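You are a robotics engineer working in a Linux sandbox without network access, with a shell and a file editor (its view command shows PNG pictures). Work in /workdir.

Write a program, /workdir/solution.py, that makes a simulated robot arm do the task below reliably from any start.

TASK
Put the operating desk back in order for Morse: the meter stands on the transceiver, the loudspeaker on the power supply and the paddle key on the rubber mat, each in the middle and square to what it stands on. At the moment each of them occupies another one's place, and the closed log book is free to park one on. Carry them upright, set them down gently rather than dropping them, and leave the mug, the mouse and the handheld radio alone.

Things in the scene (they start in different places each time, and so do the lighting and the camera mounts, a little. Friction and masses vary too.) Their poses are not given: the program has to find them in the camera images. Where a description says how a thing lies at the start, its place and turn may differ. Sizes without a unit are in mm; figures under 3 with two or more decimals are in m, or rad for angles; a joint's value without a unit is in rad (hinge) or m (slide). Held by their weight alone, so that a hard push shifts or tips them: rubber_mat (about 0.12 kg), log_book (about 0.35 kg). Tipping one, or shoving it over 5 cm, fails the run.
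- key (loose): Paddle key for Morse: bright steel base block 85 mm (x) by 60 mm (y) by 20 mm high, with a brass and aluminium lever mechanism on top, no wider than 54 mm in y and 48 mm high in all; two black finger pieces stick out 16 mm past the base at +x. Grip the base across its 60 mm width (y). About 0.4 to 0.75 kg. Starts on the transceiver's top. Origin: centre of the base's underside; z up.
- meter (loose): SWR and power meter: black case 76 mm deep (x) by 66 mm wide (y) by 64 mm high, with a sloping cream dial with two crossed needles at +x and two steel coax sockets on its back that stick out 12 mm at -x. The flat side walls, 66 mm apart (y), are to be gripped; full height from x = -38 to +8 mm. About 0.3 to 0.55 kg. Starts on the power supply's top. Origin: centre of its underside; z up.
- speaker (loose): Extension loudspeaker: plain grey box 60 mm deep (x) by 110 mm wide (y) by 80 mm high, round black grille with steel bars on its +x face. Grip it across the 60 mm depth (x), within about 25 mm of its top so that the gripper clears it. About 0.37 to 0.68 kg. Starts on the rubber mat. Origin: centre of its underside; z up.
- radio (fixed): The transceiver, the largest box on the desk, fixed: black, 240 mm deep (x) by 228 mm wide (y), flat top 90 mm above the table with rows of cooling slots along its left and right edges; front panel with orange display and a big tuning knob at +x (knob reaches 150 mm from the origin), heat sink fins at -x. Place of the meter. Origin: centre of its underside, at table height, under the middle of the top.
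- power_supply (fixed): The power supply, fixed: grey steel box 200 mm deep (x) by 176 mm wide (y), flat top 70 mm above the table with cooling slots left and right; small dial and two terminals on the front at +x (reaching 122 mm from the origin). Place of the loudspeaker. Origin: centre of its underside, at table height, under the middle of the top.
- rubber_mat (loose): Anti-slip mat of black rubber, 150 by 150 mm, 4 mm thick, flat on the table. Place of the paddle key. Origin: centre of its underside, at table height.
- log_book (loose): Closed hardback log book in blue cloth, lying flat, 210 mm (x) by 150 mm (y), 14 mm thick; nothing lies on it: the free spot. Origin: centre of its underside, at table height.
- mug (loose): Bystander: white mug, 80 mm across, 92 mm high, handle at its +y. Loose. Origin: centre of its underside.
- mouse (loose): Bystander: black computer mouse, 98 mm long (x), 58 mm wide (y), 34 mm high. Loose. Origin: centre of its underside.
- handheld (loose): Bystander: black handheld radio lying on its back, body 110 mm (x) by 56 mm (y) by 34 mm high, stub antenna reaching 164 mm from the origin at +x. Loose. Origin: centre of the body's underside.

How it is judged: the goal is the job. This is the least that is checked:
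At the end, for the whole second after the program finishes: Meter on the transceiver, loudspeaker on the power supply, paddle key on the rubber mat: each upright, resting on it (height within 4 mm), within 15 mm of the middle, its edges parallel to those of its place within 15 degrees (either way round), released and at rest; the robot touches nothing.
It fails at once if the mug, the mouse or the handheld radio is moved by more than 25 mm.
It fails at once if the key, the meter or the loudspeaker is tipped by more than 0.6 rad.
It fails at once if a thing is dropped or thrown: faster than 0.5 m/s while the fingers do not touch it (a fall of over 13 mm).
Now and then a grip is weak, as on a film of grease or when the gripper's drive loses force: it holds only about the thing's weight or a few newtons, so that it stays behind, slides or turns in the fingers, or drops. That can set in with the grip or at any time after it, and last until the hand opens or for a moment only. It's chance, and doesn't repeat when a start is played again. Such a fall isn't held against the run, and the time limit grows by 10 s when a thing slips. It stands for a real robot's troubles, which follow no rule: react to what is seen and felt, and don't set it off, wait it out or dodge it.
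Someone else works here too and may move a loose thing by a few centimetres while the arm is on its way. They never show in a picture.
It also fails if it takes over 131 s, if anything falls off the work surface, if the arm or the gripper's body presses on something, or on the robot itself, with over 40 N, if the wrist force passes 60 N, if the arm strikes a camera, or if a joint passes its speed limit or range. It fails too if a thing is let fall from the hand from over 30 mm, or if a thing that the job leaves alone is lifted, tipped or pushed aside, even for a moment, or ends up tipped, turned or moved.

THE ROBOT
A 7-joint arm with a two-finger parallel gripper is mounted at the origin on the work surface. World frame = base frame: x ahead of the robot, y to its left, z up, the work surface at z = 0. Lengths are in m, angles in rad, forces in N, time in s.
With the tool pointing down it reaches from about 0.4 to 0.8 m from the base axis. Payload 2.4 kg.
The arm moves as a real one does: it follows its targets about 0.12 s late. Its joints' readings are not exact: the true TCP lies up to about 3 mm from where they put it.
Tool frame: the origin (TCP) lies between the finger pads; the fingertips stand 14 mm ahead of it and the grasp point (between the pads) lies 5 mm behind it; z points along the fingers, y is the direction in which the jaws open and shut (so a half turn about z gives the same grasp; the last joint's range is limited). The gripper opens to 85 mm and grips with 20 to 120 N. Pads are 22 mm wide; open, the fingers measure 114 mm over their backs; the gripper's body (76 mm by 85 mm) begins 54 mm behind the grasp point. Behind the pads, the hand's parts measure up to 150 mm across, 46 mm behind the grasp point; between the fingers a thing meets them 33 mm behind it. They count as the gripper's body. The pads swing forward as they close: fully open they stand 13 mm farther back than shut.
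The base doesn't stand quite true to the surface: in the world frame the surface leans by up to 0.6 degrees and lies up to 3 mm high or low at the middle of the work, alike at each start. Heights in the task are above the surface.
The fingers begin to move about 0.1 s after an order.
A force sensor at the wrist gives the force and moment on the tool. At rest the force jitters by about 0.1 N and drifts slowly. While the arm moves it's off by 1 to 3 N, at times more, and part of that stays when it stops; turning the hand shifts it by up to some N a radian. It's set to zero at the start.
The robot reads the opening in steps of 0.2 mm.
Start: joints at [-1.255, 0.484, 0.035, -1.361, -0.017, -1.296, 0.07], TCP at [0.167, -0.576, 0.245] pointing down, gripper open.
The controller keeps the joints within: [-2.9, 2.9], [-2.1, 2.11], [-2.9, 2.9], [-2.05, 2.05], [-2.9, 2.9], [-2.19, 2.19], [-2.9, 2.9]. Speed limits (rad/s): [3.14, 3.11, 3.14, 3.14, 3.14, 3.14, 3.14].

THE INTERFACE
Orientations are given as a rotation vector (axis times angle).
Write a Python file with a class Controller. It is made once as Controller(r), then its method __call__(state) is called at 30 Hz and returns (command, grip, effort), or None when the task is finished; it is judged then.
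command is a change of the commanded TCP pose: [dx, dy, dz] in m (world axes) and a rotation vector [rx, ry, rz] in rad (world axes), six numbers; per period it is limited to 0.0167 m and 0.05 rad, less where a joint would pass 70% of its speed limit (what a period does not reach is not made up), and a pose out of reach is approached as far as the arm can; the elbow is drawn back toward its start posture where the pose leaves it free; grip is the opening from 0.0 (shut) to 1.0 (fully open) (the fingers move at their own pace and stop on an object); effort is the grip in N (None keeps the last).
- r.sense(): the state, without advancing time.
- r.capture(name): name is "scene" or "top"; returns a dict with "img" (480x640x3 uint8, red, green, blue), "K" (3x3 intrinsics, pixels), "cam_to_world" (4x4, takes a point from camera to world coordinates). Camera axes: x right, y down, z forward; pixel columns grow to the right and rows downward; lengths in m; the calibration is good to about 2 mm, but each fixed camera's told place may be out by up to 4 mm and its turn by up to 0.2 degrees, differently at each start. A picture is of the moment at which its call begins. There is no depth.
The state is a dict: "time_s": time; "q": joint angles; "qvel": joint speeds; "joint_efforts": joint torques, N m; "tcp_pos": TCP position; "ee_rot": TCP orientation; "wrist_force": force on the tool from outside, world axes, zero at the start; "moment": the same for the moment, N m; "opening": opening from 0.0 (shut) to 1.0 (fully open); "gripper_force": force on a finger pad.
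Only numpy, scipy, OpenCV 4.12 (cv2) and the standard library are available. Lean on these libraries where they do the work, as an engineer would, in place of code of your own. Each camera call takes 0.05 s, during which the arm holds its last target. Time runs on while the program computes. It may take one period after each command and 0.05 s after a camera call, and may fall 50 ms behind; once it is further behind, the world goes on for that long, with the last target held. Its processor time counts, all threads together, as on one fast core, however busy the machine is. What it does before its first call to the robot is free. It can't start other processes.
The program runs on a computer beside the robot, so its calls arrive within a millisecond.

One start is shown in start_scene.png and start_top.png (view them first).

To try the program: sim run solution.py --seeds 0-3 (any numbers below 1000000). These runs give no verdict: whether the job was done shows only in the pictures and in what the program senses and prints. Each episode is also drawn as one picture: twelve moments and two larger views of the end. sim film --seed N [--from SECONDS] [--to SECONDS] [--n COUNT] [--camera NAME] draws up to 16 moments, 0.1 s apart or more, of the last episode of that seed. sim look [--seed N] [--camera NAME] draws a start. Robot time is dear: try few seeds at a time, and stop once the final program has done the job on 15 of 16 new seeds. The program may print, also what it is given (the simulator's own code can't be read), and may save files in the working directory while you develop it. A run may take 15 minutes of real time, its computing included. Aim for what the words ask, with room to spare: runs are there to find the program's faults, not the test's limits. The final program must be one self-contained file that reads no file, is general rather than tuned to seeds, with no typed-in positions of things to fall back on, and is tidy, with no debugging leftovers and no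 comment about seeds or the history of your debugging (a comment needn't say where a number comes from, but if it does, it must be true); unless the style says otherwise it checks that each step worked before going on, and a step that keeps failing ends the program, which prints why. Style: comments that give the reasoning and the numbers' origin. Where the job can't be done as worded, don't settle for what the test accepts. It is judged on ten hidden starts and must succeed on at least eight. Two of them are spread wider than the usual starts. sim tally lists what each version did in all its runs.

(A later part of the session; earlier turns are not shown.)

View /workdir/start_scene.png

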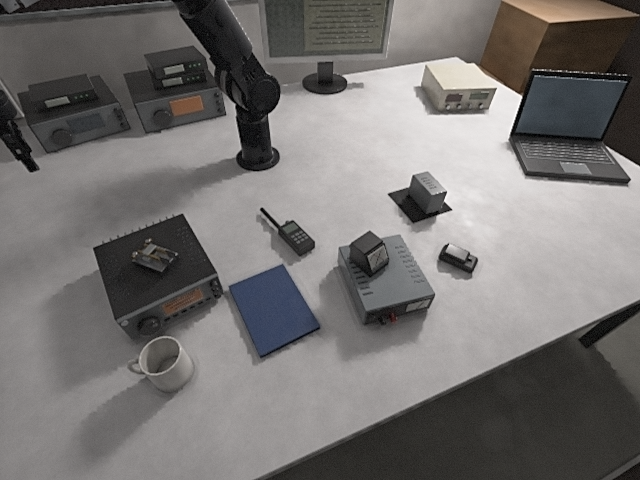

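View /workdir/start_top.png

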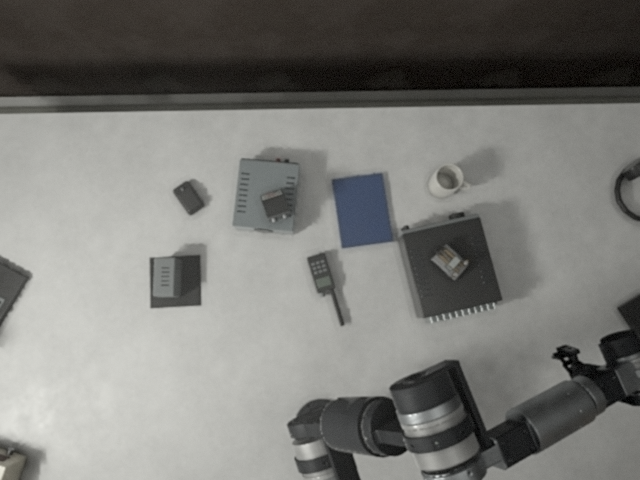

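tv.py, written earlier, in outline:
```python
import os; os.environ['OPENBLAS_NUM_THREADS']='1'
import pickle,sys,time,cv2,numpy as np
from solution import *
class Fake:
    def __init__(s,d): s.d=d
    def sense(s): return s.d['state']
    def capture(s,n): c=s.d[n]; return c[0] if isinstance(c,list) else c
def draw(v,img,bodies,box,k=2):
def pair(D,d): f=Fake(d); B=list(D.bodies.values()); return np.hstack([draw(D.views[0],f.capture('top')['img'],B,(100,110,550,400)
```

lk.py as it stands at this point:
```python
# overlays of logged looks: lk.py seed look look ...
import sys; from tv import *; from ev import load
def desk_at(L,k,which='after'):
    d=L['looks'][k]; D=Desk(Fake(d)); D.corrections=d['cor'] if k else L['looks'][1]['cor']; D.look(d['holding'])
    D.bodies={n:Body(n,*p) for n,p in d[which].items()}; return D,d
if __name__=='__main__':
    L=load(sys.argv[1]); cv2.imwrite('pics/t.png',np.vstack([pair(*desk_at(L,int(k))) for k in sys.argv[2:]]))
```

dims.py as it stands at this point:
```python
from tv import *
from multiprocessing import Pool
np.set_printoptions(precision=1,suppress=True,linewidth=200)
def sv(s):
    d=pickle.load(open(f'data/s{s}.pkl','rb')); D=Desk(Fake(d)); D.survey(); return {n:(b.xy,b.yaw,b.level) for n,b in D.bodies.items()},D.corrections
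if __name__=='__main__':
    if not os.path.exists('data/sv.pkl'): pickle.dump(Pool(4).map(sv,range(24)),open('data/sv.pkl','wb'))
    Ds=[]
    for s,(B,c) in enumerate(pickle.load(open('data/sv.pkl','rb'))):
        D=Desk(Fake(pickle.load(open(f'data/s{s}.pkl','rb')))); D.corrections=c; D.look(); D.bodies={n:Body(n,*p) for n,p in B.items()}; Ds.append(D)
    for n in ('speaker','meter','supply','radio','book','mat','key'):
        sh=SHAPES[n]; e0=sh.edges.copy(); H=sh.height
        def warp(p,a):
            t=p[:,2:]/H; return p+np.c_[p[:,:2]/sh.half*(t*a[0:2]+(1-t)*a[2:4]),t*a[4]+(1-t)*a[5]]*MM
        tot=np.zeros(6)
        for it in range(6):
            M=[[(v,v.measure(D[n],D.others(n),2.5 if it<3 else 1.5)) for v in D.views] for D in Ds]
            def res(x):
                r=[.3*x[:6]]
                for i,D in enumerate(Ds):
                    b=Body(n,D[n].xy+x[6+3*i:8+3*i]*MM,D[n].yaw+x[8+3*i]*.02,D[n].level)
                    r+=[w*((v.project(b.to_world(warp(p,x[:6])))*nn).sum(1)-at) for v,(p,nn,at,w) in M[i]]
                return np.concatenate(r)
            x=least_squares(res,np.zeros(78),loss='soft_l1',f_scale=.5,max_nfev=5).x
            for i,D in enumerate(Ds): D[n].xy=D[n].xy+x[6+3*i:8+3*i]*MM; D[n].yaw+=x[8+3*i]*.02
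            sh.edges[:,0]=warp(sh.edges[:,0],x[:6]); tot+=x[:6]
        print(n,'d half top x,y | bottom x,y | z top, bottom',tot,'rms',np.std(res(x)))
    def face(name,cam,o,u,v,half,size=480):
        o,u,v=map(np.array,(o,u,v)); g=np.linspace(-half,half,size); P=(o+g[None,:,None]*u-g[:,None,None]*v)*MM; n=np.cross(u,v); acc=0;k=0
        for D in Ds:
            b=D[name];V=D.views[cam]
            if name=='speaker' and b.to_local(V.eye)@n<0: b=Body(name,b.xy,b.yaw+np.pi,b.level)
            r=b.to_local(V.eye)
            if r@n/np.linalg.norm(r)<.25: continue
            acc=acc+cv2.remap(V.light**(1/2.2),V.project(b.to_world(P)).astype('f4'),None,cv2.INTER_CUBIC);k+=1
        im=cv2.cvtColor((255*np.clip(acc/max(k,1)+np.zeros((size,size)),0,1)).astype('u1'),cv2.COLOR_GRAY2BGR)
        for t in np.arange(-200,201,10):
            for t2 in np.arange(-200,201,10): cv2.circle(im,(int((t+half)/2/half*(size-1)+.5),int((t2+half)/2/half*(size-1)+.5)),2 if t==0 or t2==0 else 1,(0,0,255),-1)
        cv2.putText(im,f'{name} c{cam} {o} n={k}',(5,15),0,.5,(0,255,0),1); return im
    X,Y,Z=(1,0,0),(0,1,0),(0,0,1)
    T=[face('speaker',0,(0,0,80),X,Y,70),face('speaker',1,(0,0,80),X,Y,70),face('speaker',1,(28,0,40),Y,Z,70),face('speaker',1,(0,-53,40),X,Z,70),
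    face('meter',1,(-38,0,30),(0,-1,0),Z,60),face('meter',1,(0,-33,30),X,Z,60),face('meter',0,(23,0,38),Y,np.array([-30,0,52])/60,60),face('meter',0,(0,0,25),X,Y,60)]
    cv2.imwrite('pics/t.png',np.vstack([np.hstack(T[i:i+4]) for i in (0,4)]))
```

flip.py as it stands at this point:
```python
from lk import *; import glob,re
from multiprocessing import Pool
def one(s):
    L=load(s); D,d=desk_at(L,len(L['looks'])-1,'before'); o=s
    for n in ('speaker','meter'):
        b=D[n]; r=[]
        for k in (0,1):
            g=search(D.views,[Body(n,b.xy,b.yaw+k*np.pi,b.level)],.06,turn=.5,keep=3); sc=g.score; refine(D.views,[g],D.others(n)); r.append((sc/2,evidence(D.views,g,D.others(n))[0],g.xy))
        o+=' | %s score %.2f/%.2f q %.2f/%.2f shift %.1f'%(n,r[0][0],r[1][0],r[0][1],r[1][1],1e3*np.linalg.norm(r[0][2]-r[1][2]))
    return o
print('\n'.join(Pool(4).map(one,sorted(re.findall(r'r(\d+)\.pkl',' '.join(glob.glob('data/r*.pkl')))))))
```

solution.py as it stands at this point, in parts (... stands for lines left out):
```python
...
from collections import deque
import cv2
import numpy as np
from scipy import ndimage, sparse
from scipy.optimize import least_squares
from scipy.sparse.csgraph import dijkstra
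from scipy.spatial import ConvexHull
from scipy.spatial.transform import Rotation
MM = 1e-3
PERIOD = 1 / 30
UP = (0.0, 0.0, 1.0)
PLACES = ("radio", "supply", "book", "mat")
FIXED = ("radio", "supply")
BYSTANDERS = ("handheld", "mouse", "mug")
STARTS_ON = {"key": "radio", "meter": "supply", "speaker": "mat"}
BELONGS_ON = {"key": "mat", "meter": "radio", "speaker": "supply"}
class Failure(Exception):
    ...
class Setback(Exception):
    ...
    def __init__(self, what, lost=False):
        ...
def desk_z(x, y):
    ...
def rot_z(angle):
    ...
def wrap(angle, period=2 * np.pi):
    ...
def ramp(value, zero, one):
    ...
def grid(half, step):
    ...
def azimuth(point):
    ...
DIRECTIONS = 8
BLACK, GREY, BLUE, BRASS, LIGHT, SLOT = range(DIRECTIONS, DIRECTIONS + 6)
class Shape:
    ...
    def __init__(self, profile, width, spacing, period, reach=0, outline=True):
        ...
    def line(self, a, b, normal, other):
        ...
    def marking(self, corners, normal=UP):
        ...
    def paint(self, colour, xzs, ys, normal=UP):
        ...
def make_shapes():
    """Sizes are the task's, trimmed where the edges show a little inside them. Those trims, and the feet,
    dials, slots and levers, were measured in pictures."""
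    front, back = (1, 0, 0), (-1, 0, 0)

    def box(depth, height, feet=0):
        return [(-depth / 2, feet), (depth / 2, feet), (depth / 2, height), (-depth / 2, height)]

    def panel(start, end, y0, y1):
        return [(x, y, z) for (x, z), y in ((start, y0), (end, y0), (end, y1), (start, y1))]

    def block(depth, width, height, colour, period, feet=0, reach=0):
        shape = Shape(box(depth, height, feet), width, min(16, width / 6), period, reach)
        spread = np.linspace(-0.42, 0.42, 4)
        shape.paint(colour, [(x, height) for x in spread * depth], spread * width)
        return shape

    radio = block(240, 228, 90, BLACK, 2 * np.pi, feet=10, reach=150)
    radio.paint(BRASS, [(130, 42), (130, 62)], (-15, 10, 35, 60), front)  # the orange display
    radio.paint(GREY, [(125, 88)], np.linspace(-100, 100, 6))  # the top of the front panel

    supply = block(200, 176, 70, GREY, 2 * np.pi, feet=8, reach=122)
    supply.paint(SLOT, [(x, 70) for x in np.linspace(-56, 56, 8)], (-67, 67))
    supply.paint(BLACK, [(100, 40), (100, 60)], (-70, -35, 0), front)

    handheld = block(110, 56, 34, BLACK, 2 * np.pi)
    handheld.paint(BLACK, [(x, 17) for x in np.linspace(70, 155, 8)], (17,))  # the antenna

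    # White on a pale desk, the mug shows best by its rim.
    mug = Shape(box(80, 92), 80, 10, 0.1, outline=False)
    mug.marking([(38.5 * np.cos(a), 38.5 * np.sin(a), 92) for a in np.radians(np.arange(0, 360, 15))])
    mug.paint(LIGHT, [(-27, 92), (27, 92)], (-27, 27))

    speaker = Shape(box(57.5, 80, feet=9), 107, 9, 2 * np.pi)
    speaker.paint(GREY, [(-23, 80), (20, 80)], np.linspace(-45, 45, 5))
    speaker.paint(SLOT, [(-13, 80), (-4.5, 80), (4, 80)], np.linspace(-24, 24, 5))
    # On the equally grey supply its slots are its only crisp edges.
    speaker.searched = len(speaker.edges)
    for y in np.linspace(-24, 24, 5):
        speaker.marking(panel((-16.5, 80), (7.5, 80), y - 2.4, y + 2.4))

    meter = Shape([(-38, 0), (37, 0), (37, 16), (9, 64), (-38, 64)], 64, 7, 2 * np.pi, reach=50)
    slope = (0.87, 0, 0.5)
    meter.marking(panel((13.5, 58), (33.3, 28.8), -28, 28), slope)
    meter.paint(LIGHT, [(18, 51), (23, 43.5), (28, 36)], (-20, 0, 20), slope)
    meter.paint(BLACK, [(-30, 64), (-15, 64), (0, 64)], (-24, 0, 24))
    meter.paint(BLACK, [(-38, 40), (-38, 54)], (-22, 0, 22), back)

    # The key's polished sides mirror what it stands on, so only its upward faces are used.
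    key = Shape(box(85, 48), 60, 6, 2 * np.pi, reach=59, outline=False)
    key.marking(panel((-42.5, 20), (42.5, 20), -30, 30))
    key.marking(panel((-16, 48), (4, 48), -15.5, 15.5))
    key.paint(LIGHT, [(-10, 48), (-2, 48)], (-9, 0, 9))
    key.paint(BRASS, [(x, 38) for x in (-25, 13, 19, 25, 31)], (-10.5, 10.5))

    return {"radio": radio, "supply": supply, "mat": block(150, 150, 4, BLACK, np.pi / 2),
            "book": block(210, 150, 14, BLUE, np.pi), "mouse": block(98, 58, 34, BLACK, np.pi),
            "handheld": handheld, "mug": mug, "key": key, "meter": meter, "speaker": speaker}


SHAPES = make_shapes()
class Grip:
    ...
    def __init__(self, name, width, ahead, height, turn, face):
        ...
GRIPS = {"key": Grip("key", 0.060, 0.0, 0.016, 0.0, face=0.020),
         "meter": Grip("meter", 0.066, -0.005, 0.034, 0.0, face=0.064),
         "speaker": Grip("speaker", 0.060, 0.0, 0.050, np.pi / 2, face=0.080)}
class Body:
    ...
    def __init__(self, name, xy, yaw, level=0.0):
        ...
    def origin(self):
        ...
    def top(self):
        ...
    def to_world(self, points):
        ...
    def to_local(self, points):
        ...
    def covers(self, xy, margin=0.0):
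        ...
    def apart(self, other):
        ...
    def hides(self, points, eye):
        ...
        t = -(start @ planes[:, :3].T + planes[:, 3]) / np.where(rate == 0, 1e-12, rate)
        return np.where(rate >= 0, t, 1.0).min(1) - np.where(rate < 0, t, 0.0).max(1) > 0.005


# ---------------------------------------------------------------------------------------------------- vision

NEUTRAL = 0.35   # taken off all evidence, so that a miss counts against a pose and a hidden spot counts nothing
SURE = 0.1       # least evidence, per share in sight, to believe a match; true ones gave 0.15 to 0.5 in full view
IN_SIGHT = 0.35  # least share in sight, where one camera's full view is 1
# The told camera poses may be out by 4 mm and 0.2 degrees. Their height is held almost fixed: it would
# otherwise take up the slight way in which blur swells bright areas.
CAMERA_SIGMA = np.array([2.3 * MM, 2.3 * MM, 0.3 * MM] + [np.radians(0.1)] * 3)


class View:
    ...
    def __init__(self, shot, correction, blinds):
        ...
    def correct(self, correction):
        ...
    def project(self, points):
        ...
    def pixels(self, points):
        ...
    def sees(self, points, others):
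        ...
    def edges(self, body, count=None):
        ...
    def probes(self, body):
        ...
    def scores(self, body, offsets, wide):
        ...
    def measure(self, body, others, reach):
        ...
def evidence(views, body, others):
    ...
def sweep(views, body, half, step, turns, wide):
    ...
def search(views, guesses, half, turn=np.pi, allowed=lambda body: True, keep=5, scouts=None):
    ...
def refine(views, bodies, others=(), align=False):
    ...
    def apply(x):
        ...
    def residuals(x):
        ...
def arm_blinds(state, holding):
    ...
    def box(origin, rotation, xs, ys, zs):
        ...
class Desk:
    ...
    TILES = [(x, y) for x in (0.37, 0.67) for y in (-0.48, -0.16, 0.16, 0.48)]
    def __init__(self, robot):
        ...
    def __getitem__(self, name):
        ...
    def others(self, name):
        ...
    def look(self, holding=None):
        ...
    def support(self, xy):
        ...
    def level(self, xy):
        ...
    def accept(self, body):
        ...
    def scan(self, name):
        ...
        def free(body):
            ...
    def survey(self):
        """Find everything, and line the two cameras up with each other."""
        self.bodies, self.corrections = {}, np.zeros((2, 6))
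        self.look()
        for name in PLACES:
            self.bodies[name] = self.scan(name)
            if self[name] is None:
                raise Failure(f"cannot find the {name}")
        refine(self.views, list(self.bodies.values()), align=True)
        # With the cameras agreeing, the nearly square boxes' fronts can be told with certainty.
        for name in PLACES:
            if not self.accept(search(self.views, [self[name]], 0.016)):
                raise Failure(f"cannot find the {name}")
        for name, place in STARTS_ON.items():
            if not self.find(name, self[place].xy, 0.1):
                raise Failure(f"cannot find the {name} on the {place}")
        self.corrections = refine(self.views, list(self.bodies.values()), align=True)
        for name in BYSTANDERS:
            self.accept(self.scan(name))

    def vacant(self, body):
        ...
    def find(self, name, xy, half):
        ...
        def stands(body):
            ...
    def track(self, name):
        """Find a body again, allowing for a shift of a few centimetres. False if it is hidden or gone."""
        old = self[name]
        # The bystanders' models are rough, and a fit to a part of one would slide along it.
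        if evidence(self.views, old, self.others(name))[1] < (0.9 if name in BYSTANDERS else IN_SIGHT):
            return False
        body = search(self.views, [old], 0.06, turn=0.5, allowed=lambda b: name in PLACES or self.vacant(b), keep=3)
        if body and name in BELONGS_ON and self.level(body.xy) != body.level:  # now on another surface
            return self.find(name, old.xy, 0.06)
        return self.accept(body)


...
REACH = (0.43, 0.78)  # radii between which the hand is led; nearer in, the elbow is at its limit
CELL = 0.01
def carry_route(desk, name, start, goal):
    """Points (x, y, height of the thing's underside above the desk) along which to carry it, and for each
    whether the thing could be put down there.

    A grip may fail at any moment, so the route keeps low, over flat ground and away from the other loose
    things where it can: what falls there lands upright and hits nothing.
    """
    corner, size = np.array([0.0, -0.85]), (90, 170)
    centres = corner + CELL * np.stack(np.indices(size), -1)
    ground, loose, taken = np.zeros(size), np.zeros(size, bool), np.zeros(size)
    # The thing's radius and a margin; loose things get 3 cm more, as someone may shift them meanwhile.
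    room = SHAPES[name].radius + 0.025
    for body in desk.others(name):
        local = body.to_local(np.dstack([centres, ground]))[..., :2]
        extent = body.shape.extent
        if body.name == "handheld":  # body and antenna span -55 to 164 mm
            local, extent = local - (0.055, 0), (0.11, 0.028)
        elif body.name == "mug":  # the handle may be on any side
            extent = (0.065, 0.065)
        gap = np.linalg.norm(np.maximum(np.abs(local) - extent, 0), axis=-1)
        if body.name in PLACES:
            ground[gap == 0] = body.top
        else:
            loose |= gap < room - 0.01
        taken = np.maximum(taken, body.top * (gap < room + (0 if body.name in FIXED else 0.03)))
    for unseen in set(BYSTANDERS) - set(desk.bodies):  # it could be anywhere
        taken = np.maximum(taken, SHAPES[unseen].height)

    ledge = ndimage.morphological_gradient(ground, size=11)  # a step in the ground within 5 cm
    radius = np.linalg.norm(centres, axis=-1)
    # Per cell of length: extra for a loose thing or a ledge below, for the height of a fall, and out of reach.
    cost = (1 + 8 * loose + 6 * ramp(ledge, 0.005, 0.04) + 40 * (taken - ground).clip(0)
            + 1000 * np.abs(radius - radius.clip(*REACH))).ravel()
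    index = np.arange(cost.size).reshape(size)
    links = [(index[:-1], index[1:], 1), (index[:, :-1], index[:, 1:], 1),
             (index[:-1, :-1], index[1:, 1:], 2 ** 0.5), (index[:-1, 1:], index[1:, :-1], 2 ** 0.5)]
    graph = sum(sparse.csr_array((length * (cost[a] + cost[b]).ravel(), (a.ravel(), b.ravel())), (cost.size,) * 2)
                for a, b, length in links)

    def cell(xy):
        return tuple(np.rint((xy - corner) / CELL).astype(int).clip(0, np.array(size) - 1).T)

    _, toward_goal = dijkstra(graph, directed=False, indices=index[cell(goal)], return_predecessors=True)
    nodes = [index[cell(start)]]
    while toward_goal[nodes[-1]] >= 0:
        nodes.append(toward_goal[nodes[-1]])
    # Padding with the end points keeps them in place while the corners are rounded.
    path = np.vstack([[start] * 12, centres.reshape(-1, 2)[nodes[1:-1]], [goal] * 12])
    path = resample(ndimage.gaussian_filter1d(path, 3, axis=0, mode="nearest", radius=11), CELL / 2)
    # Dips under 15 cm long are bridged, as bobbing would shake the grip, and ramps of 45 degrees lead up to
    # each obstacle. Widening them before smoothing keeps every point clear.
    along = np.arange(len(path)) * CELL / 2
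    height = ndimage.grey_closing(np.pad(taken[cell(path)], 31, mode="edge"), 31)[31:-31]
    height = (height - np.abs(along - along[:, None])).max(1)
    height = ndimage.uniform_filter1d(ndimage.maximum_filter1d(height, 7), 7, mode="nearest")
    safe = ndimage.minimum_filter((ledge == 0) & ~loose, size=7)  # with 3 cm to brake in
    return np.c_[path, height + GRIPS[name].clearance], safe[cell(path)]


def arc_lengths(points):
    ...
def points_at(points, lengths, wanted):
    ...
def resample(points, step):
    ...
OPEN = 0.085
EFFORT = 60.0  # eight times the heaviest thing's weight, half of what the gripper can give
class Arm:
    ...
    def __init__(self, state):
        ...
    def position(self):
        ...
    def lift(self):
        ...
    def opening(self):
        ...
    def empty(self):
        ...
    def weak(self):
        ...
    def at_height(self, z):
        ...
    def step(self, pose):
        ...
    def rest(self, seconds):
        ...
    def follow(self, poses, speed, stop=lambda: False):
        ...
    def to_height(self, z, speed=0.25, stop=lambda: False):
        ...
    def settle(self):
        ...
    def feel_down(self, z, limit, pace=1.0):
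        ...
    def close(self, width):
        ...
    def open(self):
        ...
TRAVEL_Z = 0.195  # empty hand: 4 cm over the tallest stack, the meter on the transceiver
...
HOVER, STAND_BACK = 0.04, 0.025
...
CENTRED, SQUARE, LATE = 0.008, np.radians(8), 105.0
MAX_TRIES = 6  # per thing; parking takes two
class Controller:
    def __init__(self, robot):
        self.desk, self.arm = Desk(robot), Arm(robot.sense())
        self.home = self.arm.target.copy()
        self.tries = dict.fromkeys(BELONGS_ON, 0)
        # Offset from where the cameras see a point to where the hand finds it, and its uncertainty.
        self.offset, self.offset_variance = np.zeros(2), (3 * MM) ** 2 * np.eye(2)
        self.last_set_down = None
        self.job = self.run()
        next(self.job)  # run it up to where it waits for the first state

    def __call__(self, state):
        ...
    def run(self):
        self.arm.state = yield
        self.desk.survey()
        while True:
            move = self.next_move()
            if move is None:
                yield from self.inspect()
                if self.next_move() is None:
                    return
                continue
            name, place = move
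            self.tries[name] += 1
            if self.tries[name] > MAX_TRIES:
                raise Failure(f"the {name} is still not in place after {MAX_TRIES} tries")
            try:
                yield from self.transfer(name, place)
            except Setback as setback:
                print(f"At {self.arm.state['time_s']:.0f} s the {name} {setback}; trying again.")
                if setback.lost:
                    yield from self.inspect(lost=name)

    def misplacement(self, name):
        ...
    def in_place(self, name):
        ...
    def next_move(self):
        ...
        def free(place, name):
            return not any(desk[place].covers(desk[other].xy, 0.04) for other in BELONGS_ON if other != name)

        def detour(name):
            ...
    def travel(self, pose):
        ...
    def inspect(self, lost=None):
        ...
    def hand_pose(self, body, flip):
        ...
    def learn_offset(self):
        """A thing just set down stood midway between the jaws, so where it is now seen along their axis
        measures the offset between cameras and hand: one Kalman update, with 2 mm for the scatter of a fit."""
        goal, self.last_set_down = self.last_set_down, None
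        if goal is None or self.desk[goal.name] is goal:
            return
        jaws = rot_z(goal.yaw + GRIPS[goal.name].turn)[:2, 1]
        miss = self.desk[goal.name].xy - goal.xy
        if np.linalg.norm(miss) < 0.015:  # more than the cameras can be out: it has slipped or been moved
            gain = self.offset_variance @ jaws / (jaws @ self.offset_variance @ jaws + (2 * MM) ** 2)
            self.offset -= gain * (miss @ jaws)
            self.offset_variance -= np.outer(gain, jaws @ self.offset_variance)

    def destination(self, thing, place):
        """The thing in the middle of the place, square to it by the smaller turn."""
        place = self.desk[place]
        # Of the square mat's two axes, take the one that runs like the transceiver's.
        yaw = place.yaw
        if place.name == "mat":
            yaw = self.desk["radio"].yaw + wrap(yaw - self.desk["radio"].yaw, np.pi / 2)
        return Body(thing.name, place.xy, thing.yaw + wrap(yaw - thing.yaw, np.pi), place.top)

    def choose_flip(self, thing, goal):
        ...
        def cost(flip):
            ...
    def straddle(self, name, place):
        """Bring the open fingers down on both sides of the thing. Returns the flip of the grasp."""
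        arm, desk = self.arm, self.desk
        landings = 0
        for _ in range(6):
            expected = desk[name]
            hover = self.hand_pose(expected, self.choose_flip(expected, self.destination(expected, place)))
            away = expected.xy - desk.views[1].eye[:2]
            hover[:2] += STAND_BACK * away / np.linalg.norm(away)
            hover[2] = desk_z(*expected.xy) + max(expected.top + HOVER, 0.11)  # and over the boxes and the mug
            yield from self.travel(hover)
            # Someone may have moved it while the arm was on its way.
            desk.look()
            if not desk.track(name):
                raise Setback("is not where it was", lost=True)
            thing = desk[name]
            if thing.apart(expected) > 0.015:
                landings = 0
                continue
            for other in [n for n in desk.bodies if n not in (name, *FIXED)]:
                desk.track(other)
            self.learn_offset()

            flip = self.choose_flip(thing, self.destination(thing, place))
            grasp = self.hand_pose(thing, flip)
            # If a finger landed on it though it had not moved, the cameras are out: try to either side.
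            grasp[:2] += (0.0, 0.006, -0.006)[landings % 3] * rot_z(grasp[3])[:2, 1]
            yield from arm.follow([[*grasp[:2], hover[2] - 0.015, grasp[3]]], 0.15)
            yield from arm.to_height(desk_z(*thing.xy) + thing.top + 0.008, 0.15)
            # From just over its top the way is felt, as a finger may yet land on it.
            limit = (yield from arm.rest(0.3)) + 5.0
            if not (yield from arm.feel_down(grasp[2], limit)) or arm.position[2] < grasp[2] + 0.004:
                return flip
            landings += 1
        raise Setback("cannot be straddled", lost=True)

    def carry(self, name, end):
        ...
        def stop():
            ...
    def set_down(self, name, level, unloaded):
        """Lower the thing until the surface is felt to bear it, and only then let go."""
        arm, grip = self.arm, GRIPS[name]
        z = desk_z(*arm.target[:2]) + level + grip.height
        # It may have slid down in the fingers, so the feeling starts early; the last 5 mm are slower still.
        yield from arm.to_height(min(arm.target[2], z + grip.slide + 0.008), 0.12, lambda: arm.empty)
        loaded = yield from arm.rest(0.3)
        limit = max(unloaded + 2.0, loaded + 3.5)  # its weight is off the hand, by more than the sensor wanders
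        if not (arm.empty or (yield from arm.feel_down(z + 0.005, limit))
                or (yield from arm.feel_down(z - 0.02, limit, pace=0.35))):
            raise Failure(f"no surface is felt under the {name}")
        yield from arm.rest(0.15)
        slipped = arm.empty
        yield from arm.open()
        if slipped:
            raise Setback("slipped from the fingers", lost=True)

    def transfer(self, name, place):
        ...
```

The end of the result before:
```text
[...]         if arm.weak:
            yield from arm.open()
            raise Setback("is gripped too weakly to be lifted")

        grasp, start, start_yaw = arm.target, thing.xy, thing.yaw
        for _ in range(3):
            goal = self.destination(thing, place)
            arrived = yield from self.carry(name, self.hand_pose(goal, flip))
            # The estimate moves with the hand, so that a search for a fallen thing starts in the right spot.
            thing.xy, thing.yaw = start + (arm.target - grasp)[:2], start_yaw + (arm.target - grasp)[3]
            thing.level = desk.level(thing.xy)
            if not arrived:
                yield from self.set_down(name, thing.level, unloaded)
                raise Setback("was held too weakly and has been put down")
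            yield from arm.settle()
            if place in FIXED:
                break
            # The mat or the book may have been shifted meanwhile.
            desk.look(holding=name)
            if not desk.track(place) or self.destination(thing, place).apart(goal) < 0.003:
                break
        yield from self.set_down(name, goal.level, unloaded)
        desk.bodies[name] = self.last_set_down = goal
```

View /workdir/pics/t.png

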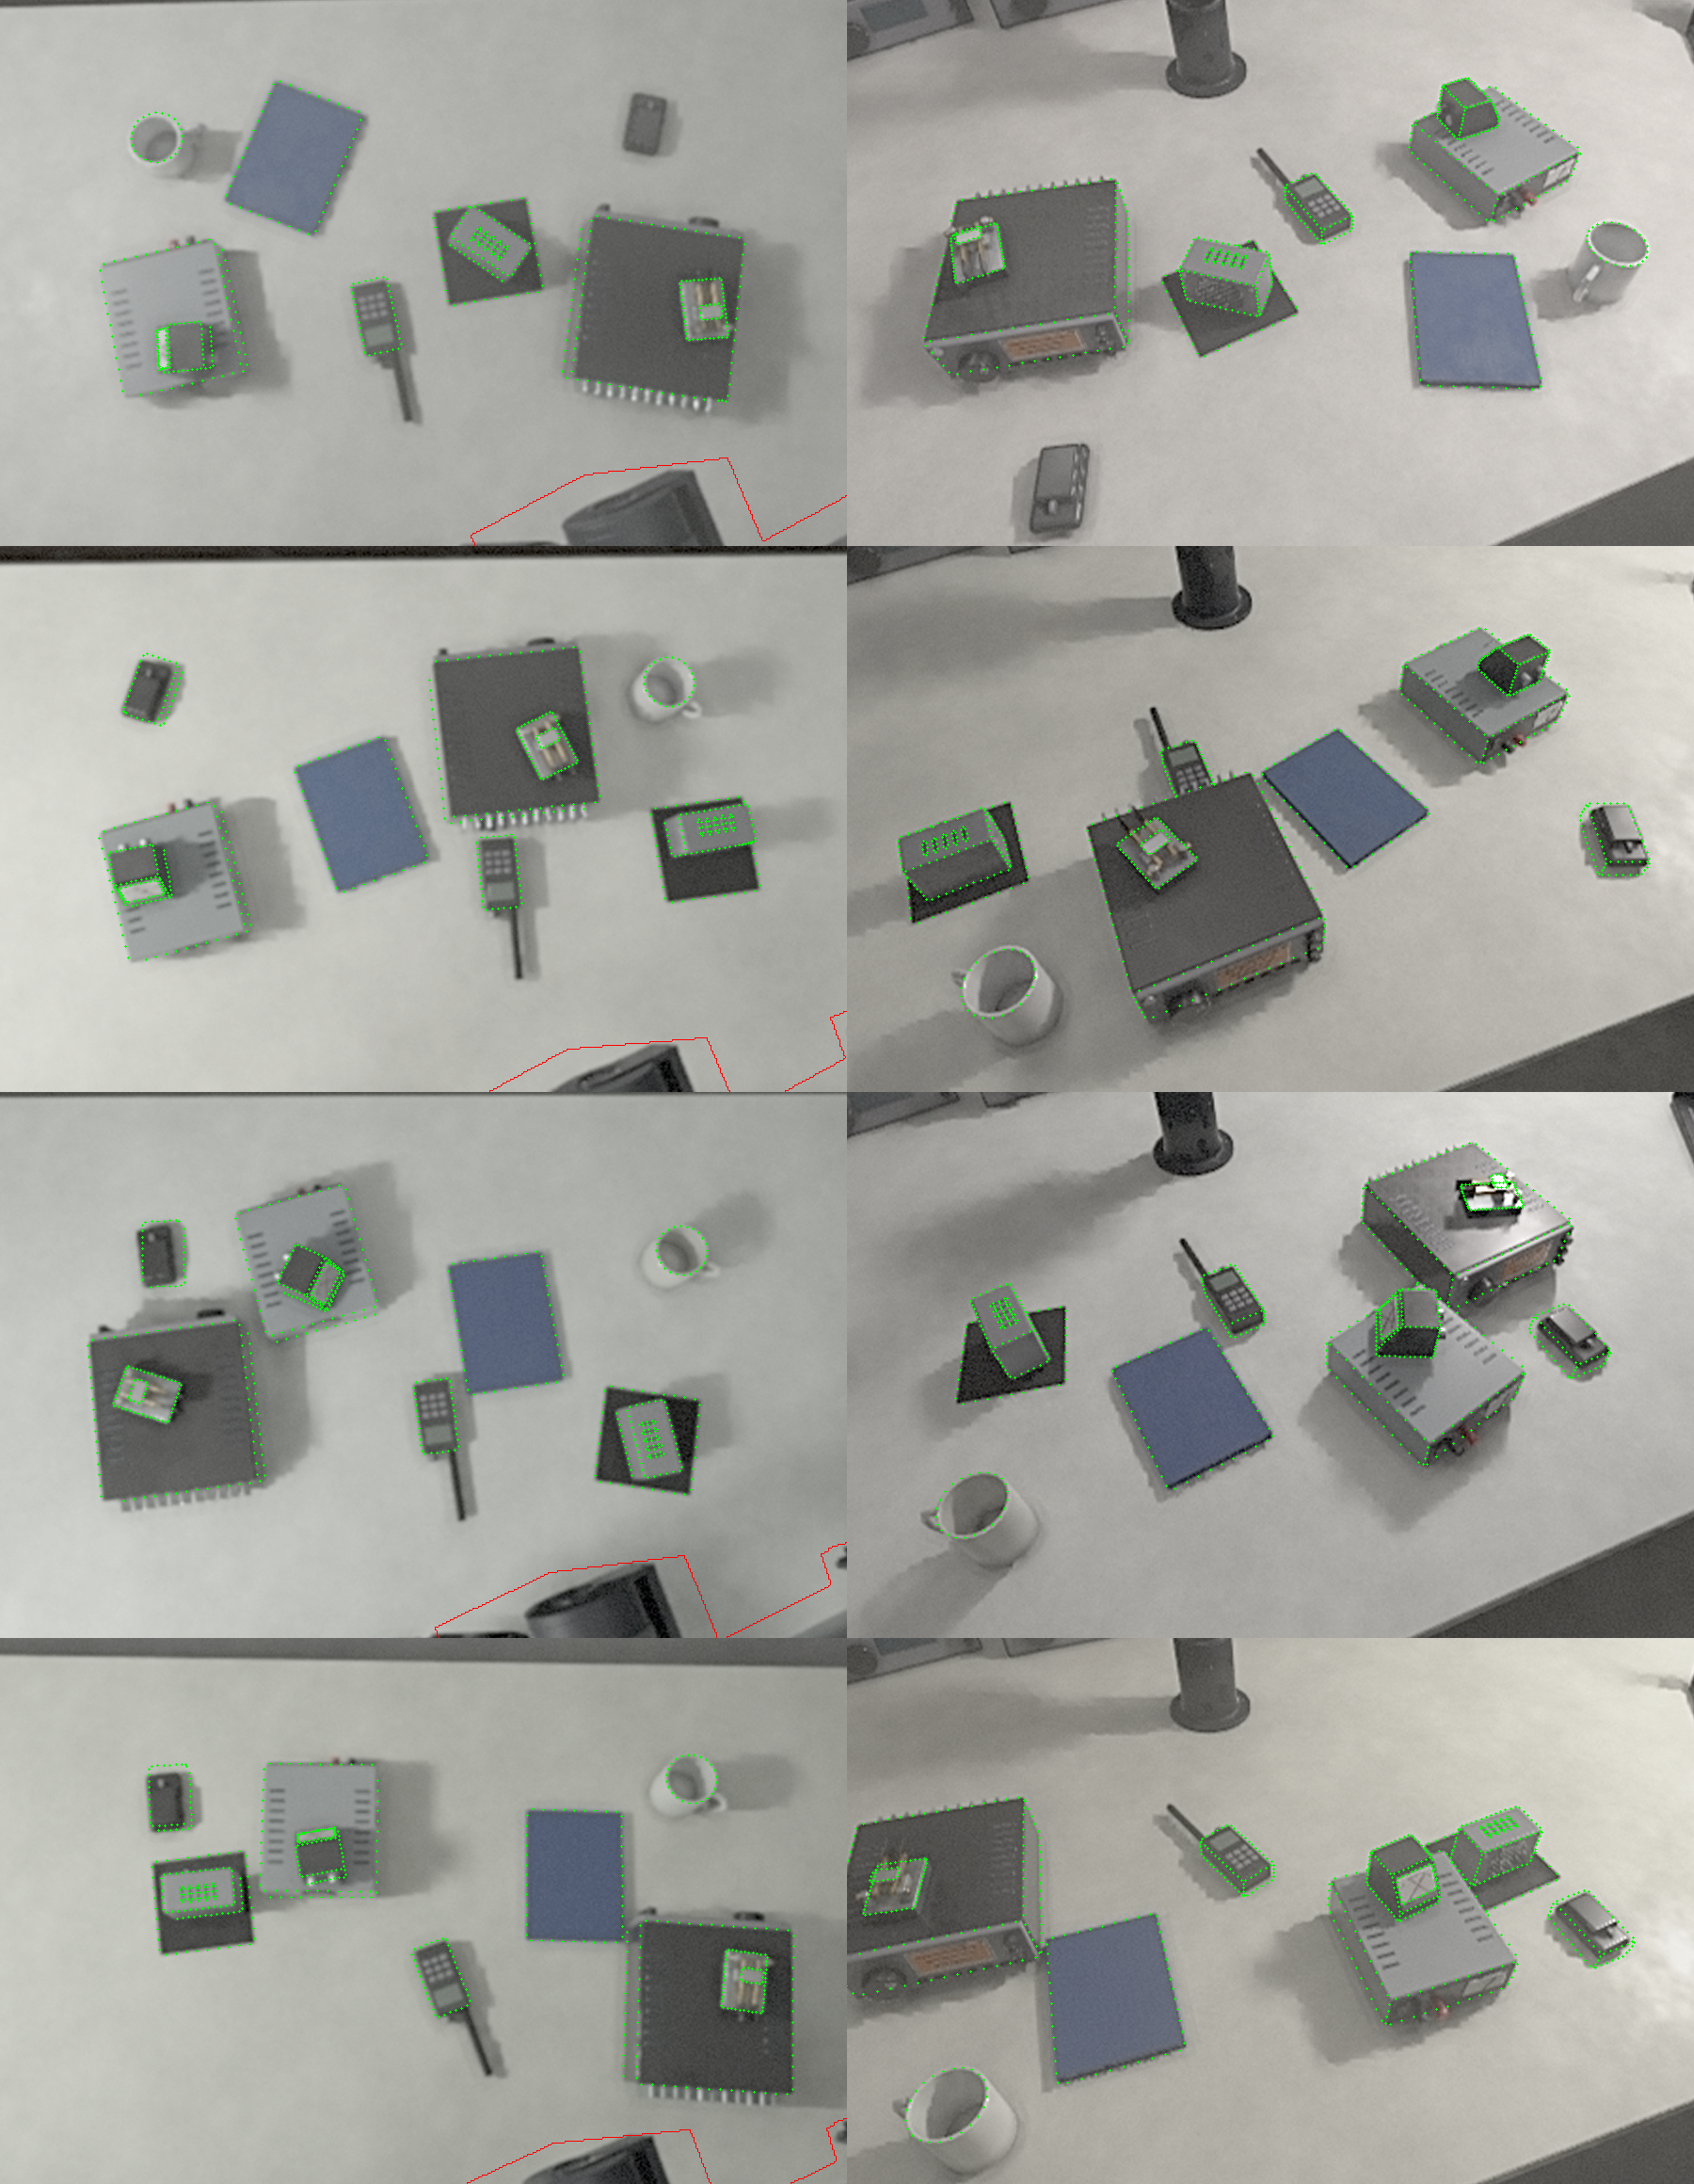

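```bash
cd /workdir; python3 - <<'E'
s=open('solution.py').read()
def rep(a,b):
    global s
    assert s.count(a)==1,a
    s=s.replace(a,b)
rep('''        if evidence(self.views, old, self.others(name))[1] < (0.9 if name in BYSTANDERS else IN_SIGHT):
            return False
        body = search(self.views, [old], 0.06, turn=0.5, allowed=lambda b: name in PLACES or self.vacant(b), keep=3)
        if body and name in BELONGS_ON and self.level''','''        _, share = evidence(self.views, old, self.others(name))
        if share < (0.9 if name in BYSTANDERS else IN_SIGHT):
            return False
        body = search(self.views, [old], 0.005, turn=0.0, keep=1)
        moved = search(self.views, [old], 0.06, turn=0.5, allowed=lambda b: name in PLACES or self.vacant(b), keep=3)
        if moved and moved.score > body.score + 0.03 * share:  # things mostly stay, so a move must fit clearly better
            body = moved
        if name in BELONGS_ON and self.level''')
rep('''            return not any(desk[place].covers(desk[other].xy, 0.04) for other in BELONGS_ON if other != name)
''','''            # No other thing stands on it, or within a loudspeaker's width of its middle.
            spots = [desk[other].xy for other in BELONGS_ON if other != name]
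            return not any(desk[place].covers(xy) or np.linalg.norm(xy - desk[place].xy) < 0.11 for xy in spots)
''')
rep('''        # Of the square mat's two axes, take the one that runs like the transceiver's.
        yaw = place.yaw
        if place.name == "mat":
            yaw = self.desk["radio"].yaw + wrap(yaw - self.desk["radio"].yaw, np.pi / 2)
''','''        yaw = wrap(place.yaw, place.shape.period)  # of the square mat's two axes, the one across the desk
''')
rep('''        if not (arm.empty or (yield from arm.feel_down(z + 0.005, limit))
                or (yield from arm.feel_down(z - 0.02, limit, pace=0.35))):
            raise Failure(f"no surface is felt under the {name}")
        yield from arm.rest(0.15)
        slipped = arm.empty
''','''        borne = not arm.empty and ((yield from arm.feel_down(z + 0.005, limit))
                                   or (yield from arm.feel_down(z - 0.02, limit, pace=0.35)))
        yield from arm.rest(0.15)
        slipped = arm.empty
        if not (borne or slipped):
            raise Failure(f"no surface is felt under the {name}")
''')
rep('''        self.last_set_down = None
        self.job''','''        self.last_set_down = self.just_found = None
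        self.job''')
rep('''                    yield from self.inspect(lost=name)
''','''                    yield from self.inspect(lost=name)
                    self.just_found = name
''')
rep('''        landings = 0
        for _ in range(6):
''','''        just_found, self.just_found = self.just_found, None
        landings = 0
        for _ in range(6):
''')
rep('''            # Someone may have moved it while the arm was on its way.
            desk.look()
            if not desk.track(name):
''','''            # Someone may have moved it while the arm was on its way. Glare can spoil this one-camera look, so
            # a thing that both cameras have only just found is approached by feel even if it does not show.
            desk.look()
            if not desk.track(name) and name != just_found:
''')
rep("if np.linalg.norm(miss) < 0.015:  # more than the cameras can be out: it has slipped or been moved","if np.linalg.norm(miss) < 0.015:  # beyond what the cameras can be out, it has slipped or been moved")
rep("what falls there lands upright and hits nothing.","what falls there most likely lands upright and hits nothing.")
rep("fronts can be told with certainty.","fronts are told more surely.")
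rep("# least evidence, per share in sight, to believe a match; true ones gave 0.15 to 0.5 in full view","# least evidence, per share in sight, to believe a match; true ones mostly give 0.2 to 0.5")
open('solution.py','w').write(s)
E
cat > mouse.py <<'E'
from tv import *; import solution as S
from multiprocessing import Pool
def one(a):
    B,c=a[1]; D=Desk(Fake(pickle.load(open(f'data/s{a[0]}.pkl','rb')))); D.corrections=c; D.look(); r=[]
    for dims in ((98,58,34,0),(94,54,34,0),(90,48,34,0),(90,48,34,8),(84,44,34,0)):
        d,w,h,f=dims; sh=Shape([(-d/2,f),(d/2,f),(d/2,h),(-d/2,h)],w,9,np.pi); sp=np.linspace(-.42,.42,4); sh.paint(BLACK,[(x,h) for x in sp*d],sp*w); SHAPES['mouse']=sh
        r.append(search(D.views,[Body('mouse',*B['mouse'])],.015,turn=.2).score/2)
    return r
r=np.array(Pool(4).map(one,list(enumerate(pickle.load(open('data/sv.pkl','rb')))))); print(r.min(0).round(2),r.mean(0).round(2))
E
python3 mouse.py
cat > trk2.py <<'E'
# tracking on every logged hover look: unmoved, and with the stored pose displaced as if someone had moved the thing
from lk import *; import glob,re
from multiprocessing import Pool
def one(s):
    L=load(s); rng=np.random.default_rng(int(s)); out=[]
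    for k,d in enumerate(L['looks']):
        if k==0: continue
        D,_=desk_at(L,k); tcp=d['state']['tcp_pos']
        for n in (('mat','book') if d['holding'] else BELONGS_ON):
            b=D[n]
            if np.linalg.norm(b.xy-tcp[:2])>.03: continue
            if n in BELONGS_ON: b.level=D.level(b.xy)
            for m in (0,.015,.03,.05):
                a=rng.uniform(0,7); D.bodies[n]=Body(n,b.xy+m*np.array([np.cos(a),np.sin(a)]),b.yaw+m*rng.uniform(-6,6),b.level)
                ok=D.track(n); out.append((m,n,s,k,ok,round(1e3*np.linalg.norm(D[n].xy-b.xy))))
            D.bodies[n]=b
    return out
R=sum(Pool(4).map(one,sorted(re.findall(r'r(\d+)\.pkl',' '.join(glob.glob('data/r*.pkl'))))),[])
for m in (0,.015,.03,.05): r=[x for x in R if x[0]==m]; print(m,len(r),'refused',sum(not x[4] for x in r),'wrong',[x[1:] for x in r if x[4] and x[5]>5])
E
python3 trk2.py; awk 'length>120' solution.py
```

```text
[0.15 0.15 0.16 0.18 0.17] [0.2  0.23 0.28 0.29 0.29]
0 158 refused 1 wrong []
0.015 158 refused 4 wrong []
0.03 158 refused 4 wrong []
0.05 158 refused 5 wrong []
```

```bash
cd /workdir; python3 - <<'E'
s=open('solution.py').read()
a='''"mouse": block(98, 58, 34, BLACK, np.pi),'''
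assert a in s
s=s.replace(a,'''"mouse": block(90, 48, 34, BLACK, np.pi, feet=8, reach=49),''')
open('solution.py','w').write(s)
E
awk 'length>120' solution.py; sim run solution.py --seeds 200-207 | tee data/f1.txt | grep -v printed
```

```text
seed 200: ran (73.28 s, 5.12 s of it while the program computed)
  peaks (forces smoothed over 0.04 s; joint_speed as a share of its limit): {'wrist_N': 11.74, 'joint_speed': 0.32}
    At 27 s the speaker is gripped too weakly to be lifted; trying again.
    Done: the key is seen on the mat, 2 mm from the middle and 1 degrees from square.
    Done: the meter is seen on the radio, 0 mm from the middle and 2 degrees from square.
    Done: the speaker is seen on the supply, 1 mm from the middle and 2 degrees from square.
seed 201: ran (69.73 s, 4.37 s of it while the program computed)
  peaks (forces smoothed over 0.04 s; joint_speed as a share of its limit): {'wrist_N': 17.65, 'joint_speed': 0.4}
    Done: the key is seen on the mat, 5 mm from the middle and 0 degrees from square.
    Done: the meter is seen on the radio, 2 mm from the middle and 1 degrees from square.
    Done: the speaker is seen on the supply, 2 mm from the middle and 1 degrees from square.
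seed 202: ran (73.66 s, 4.86 s of it while the program computed)
  peaks (forces smoothed over 0.04 s; joint_speed as a share of its limit): {'wrist_N': 11.14, 'joint_speed': 0.45}
    At 58 s the meter is gripped too weakly to be lifted; trying again.
    Done: the key is seen on the mat, 2 mm from the middle and 0 degrees from square.
    Done: the meter is seen on the radio, 2 mm from the middle and 1 degrees from square.
    Done: the speaker is seen on the supply, 2 mm from the middle and 0 degrees from square.
seed 203: ran (74.76 s, 4.92 s of it while the program computed)
  peaks (forces smoothed over 0.04 s; joint_speed as a share of its limit): {'wrist_N': 11.73, 'joint_speed': 0.34}
    At 30 s the speaker is gripped too weakly to be lifted; trying again.
    Done: the key is seen on the mat, 2 mm from the middle and 0 degrees from square.
    Done: the meter is seen on the radio, 1 mm from the middle and 1 degrees from square.
    Done: the speaker is seen on the supply, 3 mm from the middle and 1 degrees from square.
seed 204: ran (76.96 s, 5.12 s of it while the program computed)
  peaks (forces smoothed over 0.04 s; joint_speed as a share of its limit): {'wrist_N': 16.54, 'joint_speed': 0.41}
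    At 55 s the speaker slipped from the fingers; trying again.
    Done: the key is seen on the mat, 5 mm from the middle and 0 degrees from square.
    Done: the meter is seen on the radio, 2 mm from the middle and 1 degrees from square.
    Done: the speaker is seen on the supply, 5 mm from the middle and 0 degrees from square.
seed 205: ran (79.2 s, 4.77 s of it while the program computed)
  peaks (forces smoothed over 0.04 s; joint_speed as a share of its limit): {'wrist_N': 19.87, 'joint_speed': 0.35}
    At 46 s the key is gripped too weakly to be lifted; trying again.
    Done: the key is seen on the mat, 1 mm from the middle and 1 degrees from square.
    Done: the meter is seen on the radio, 2 mm from the middle and 3 degrees from square.
    Done: the speaker is seen on the supply, 3 mm from the middle and 1 degrees from square.
seed 206: ran (66.88 s, 4.28 s of it while the program computed)
  peaks (forces smoothed over 0.04 s; joint_speed as a share of its limit): {'wrist_N': 11.21, 'joint_speed': 0.26}
    Done: the key is seen on the mat, 2 mm from the middle and 0 degrees from square.
    Done: the meter is seen on the radio, 2 mm from the middle and 0 degrees from square.
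    Done: the speaker is seen on the supply, 4 mm from the middle and 0 degrees from square.
seed 207: ran (66.51 s, 4.47 s of it while the program computed)
  peaks (forces smoothed over 0.04 s; joint_speed as a share of its limit): {'wrist_N': 13.32, 'joint_speed': 0.24}
    Done: the key is seen on the mat, 5 mm from the middle and 1 degrees from square.
    Done: the meter is seen on the radio, 3 mm from the middle and 0 degrees from square.
    Done: the speaker is seen on the supply, 6 mm from the middle and 1 degrees from square.
seed 200 drawn, picture: /workdir/pics/film_104_200.png
seed 201 drawn, picture: /workdir/pics/film_104_201.png
seed 202 drawn, picture: /workdir/pics/film_104_202.png
seed 203 drawn, picture: /workdir/pics/film_104_203.png
seed 204 drawn, picture: /workdir/pics/film_104_204.png
seed 205 drawn, picture: /workdir/pics/film_104_205.png
seed 206 drawn, picture: /workdir/pics/film_104_206.png
seed 207 drawn, picture: /workdir/pics/film_104_207.png
8 run
```

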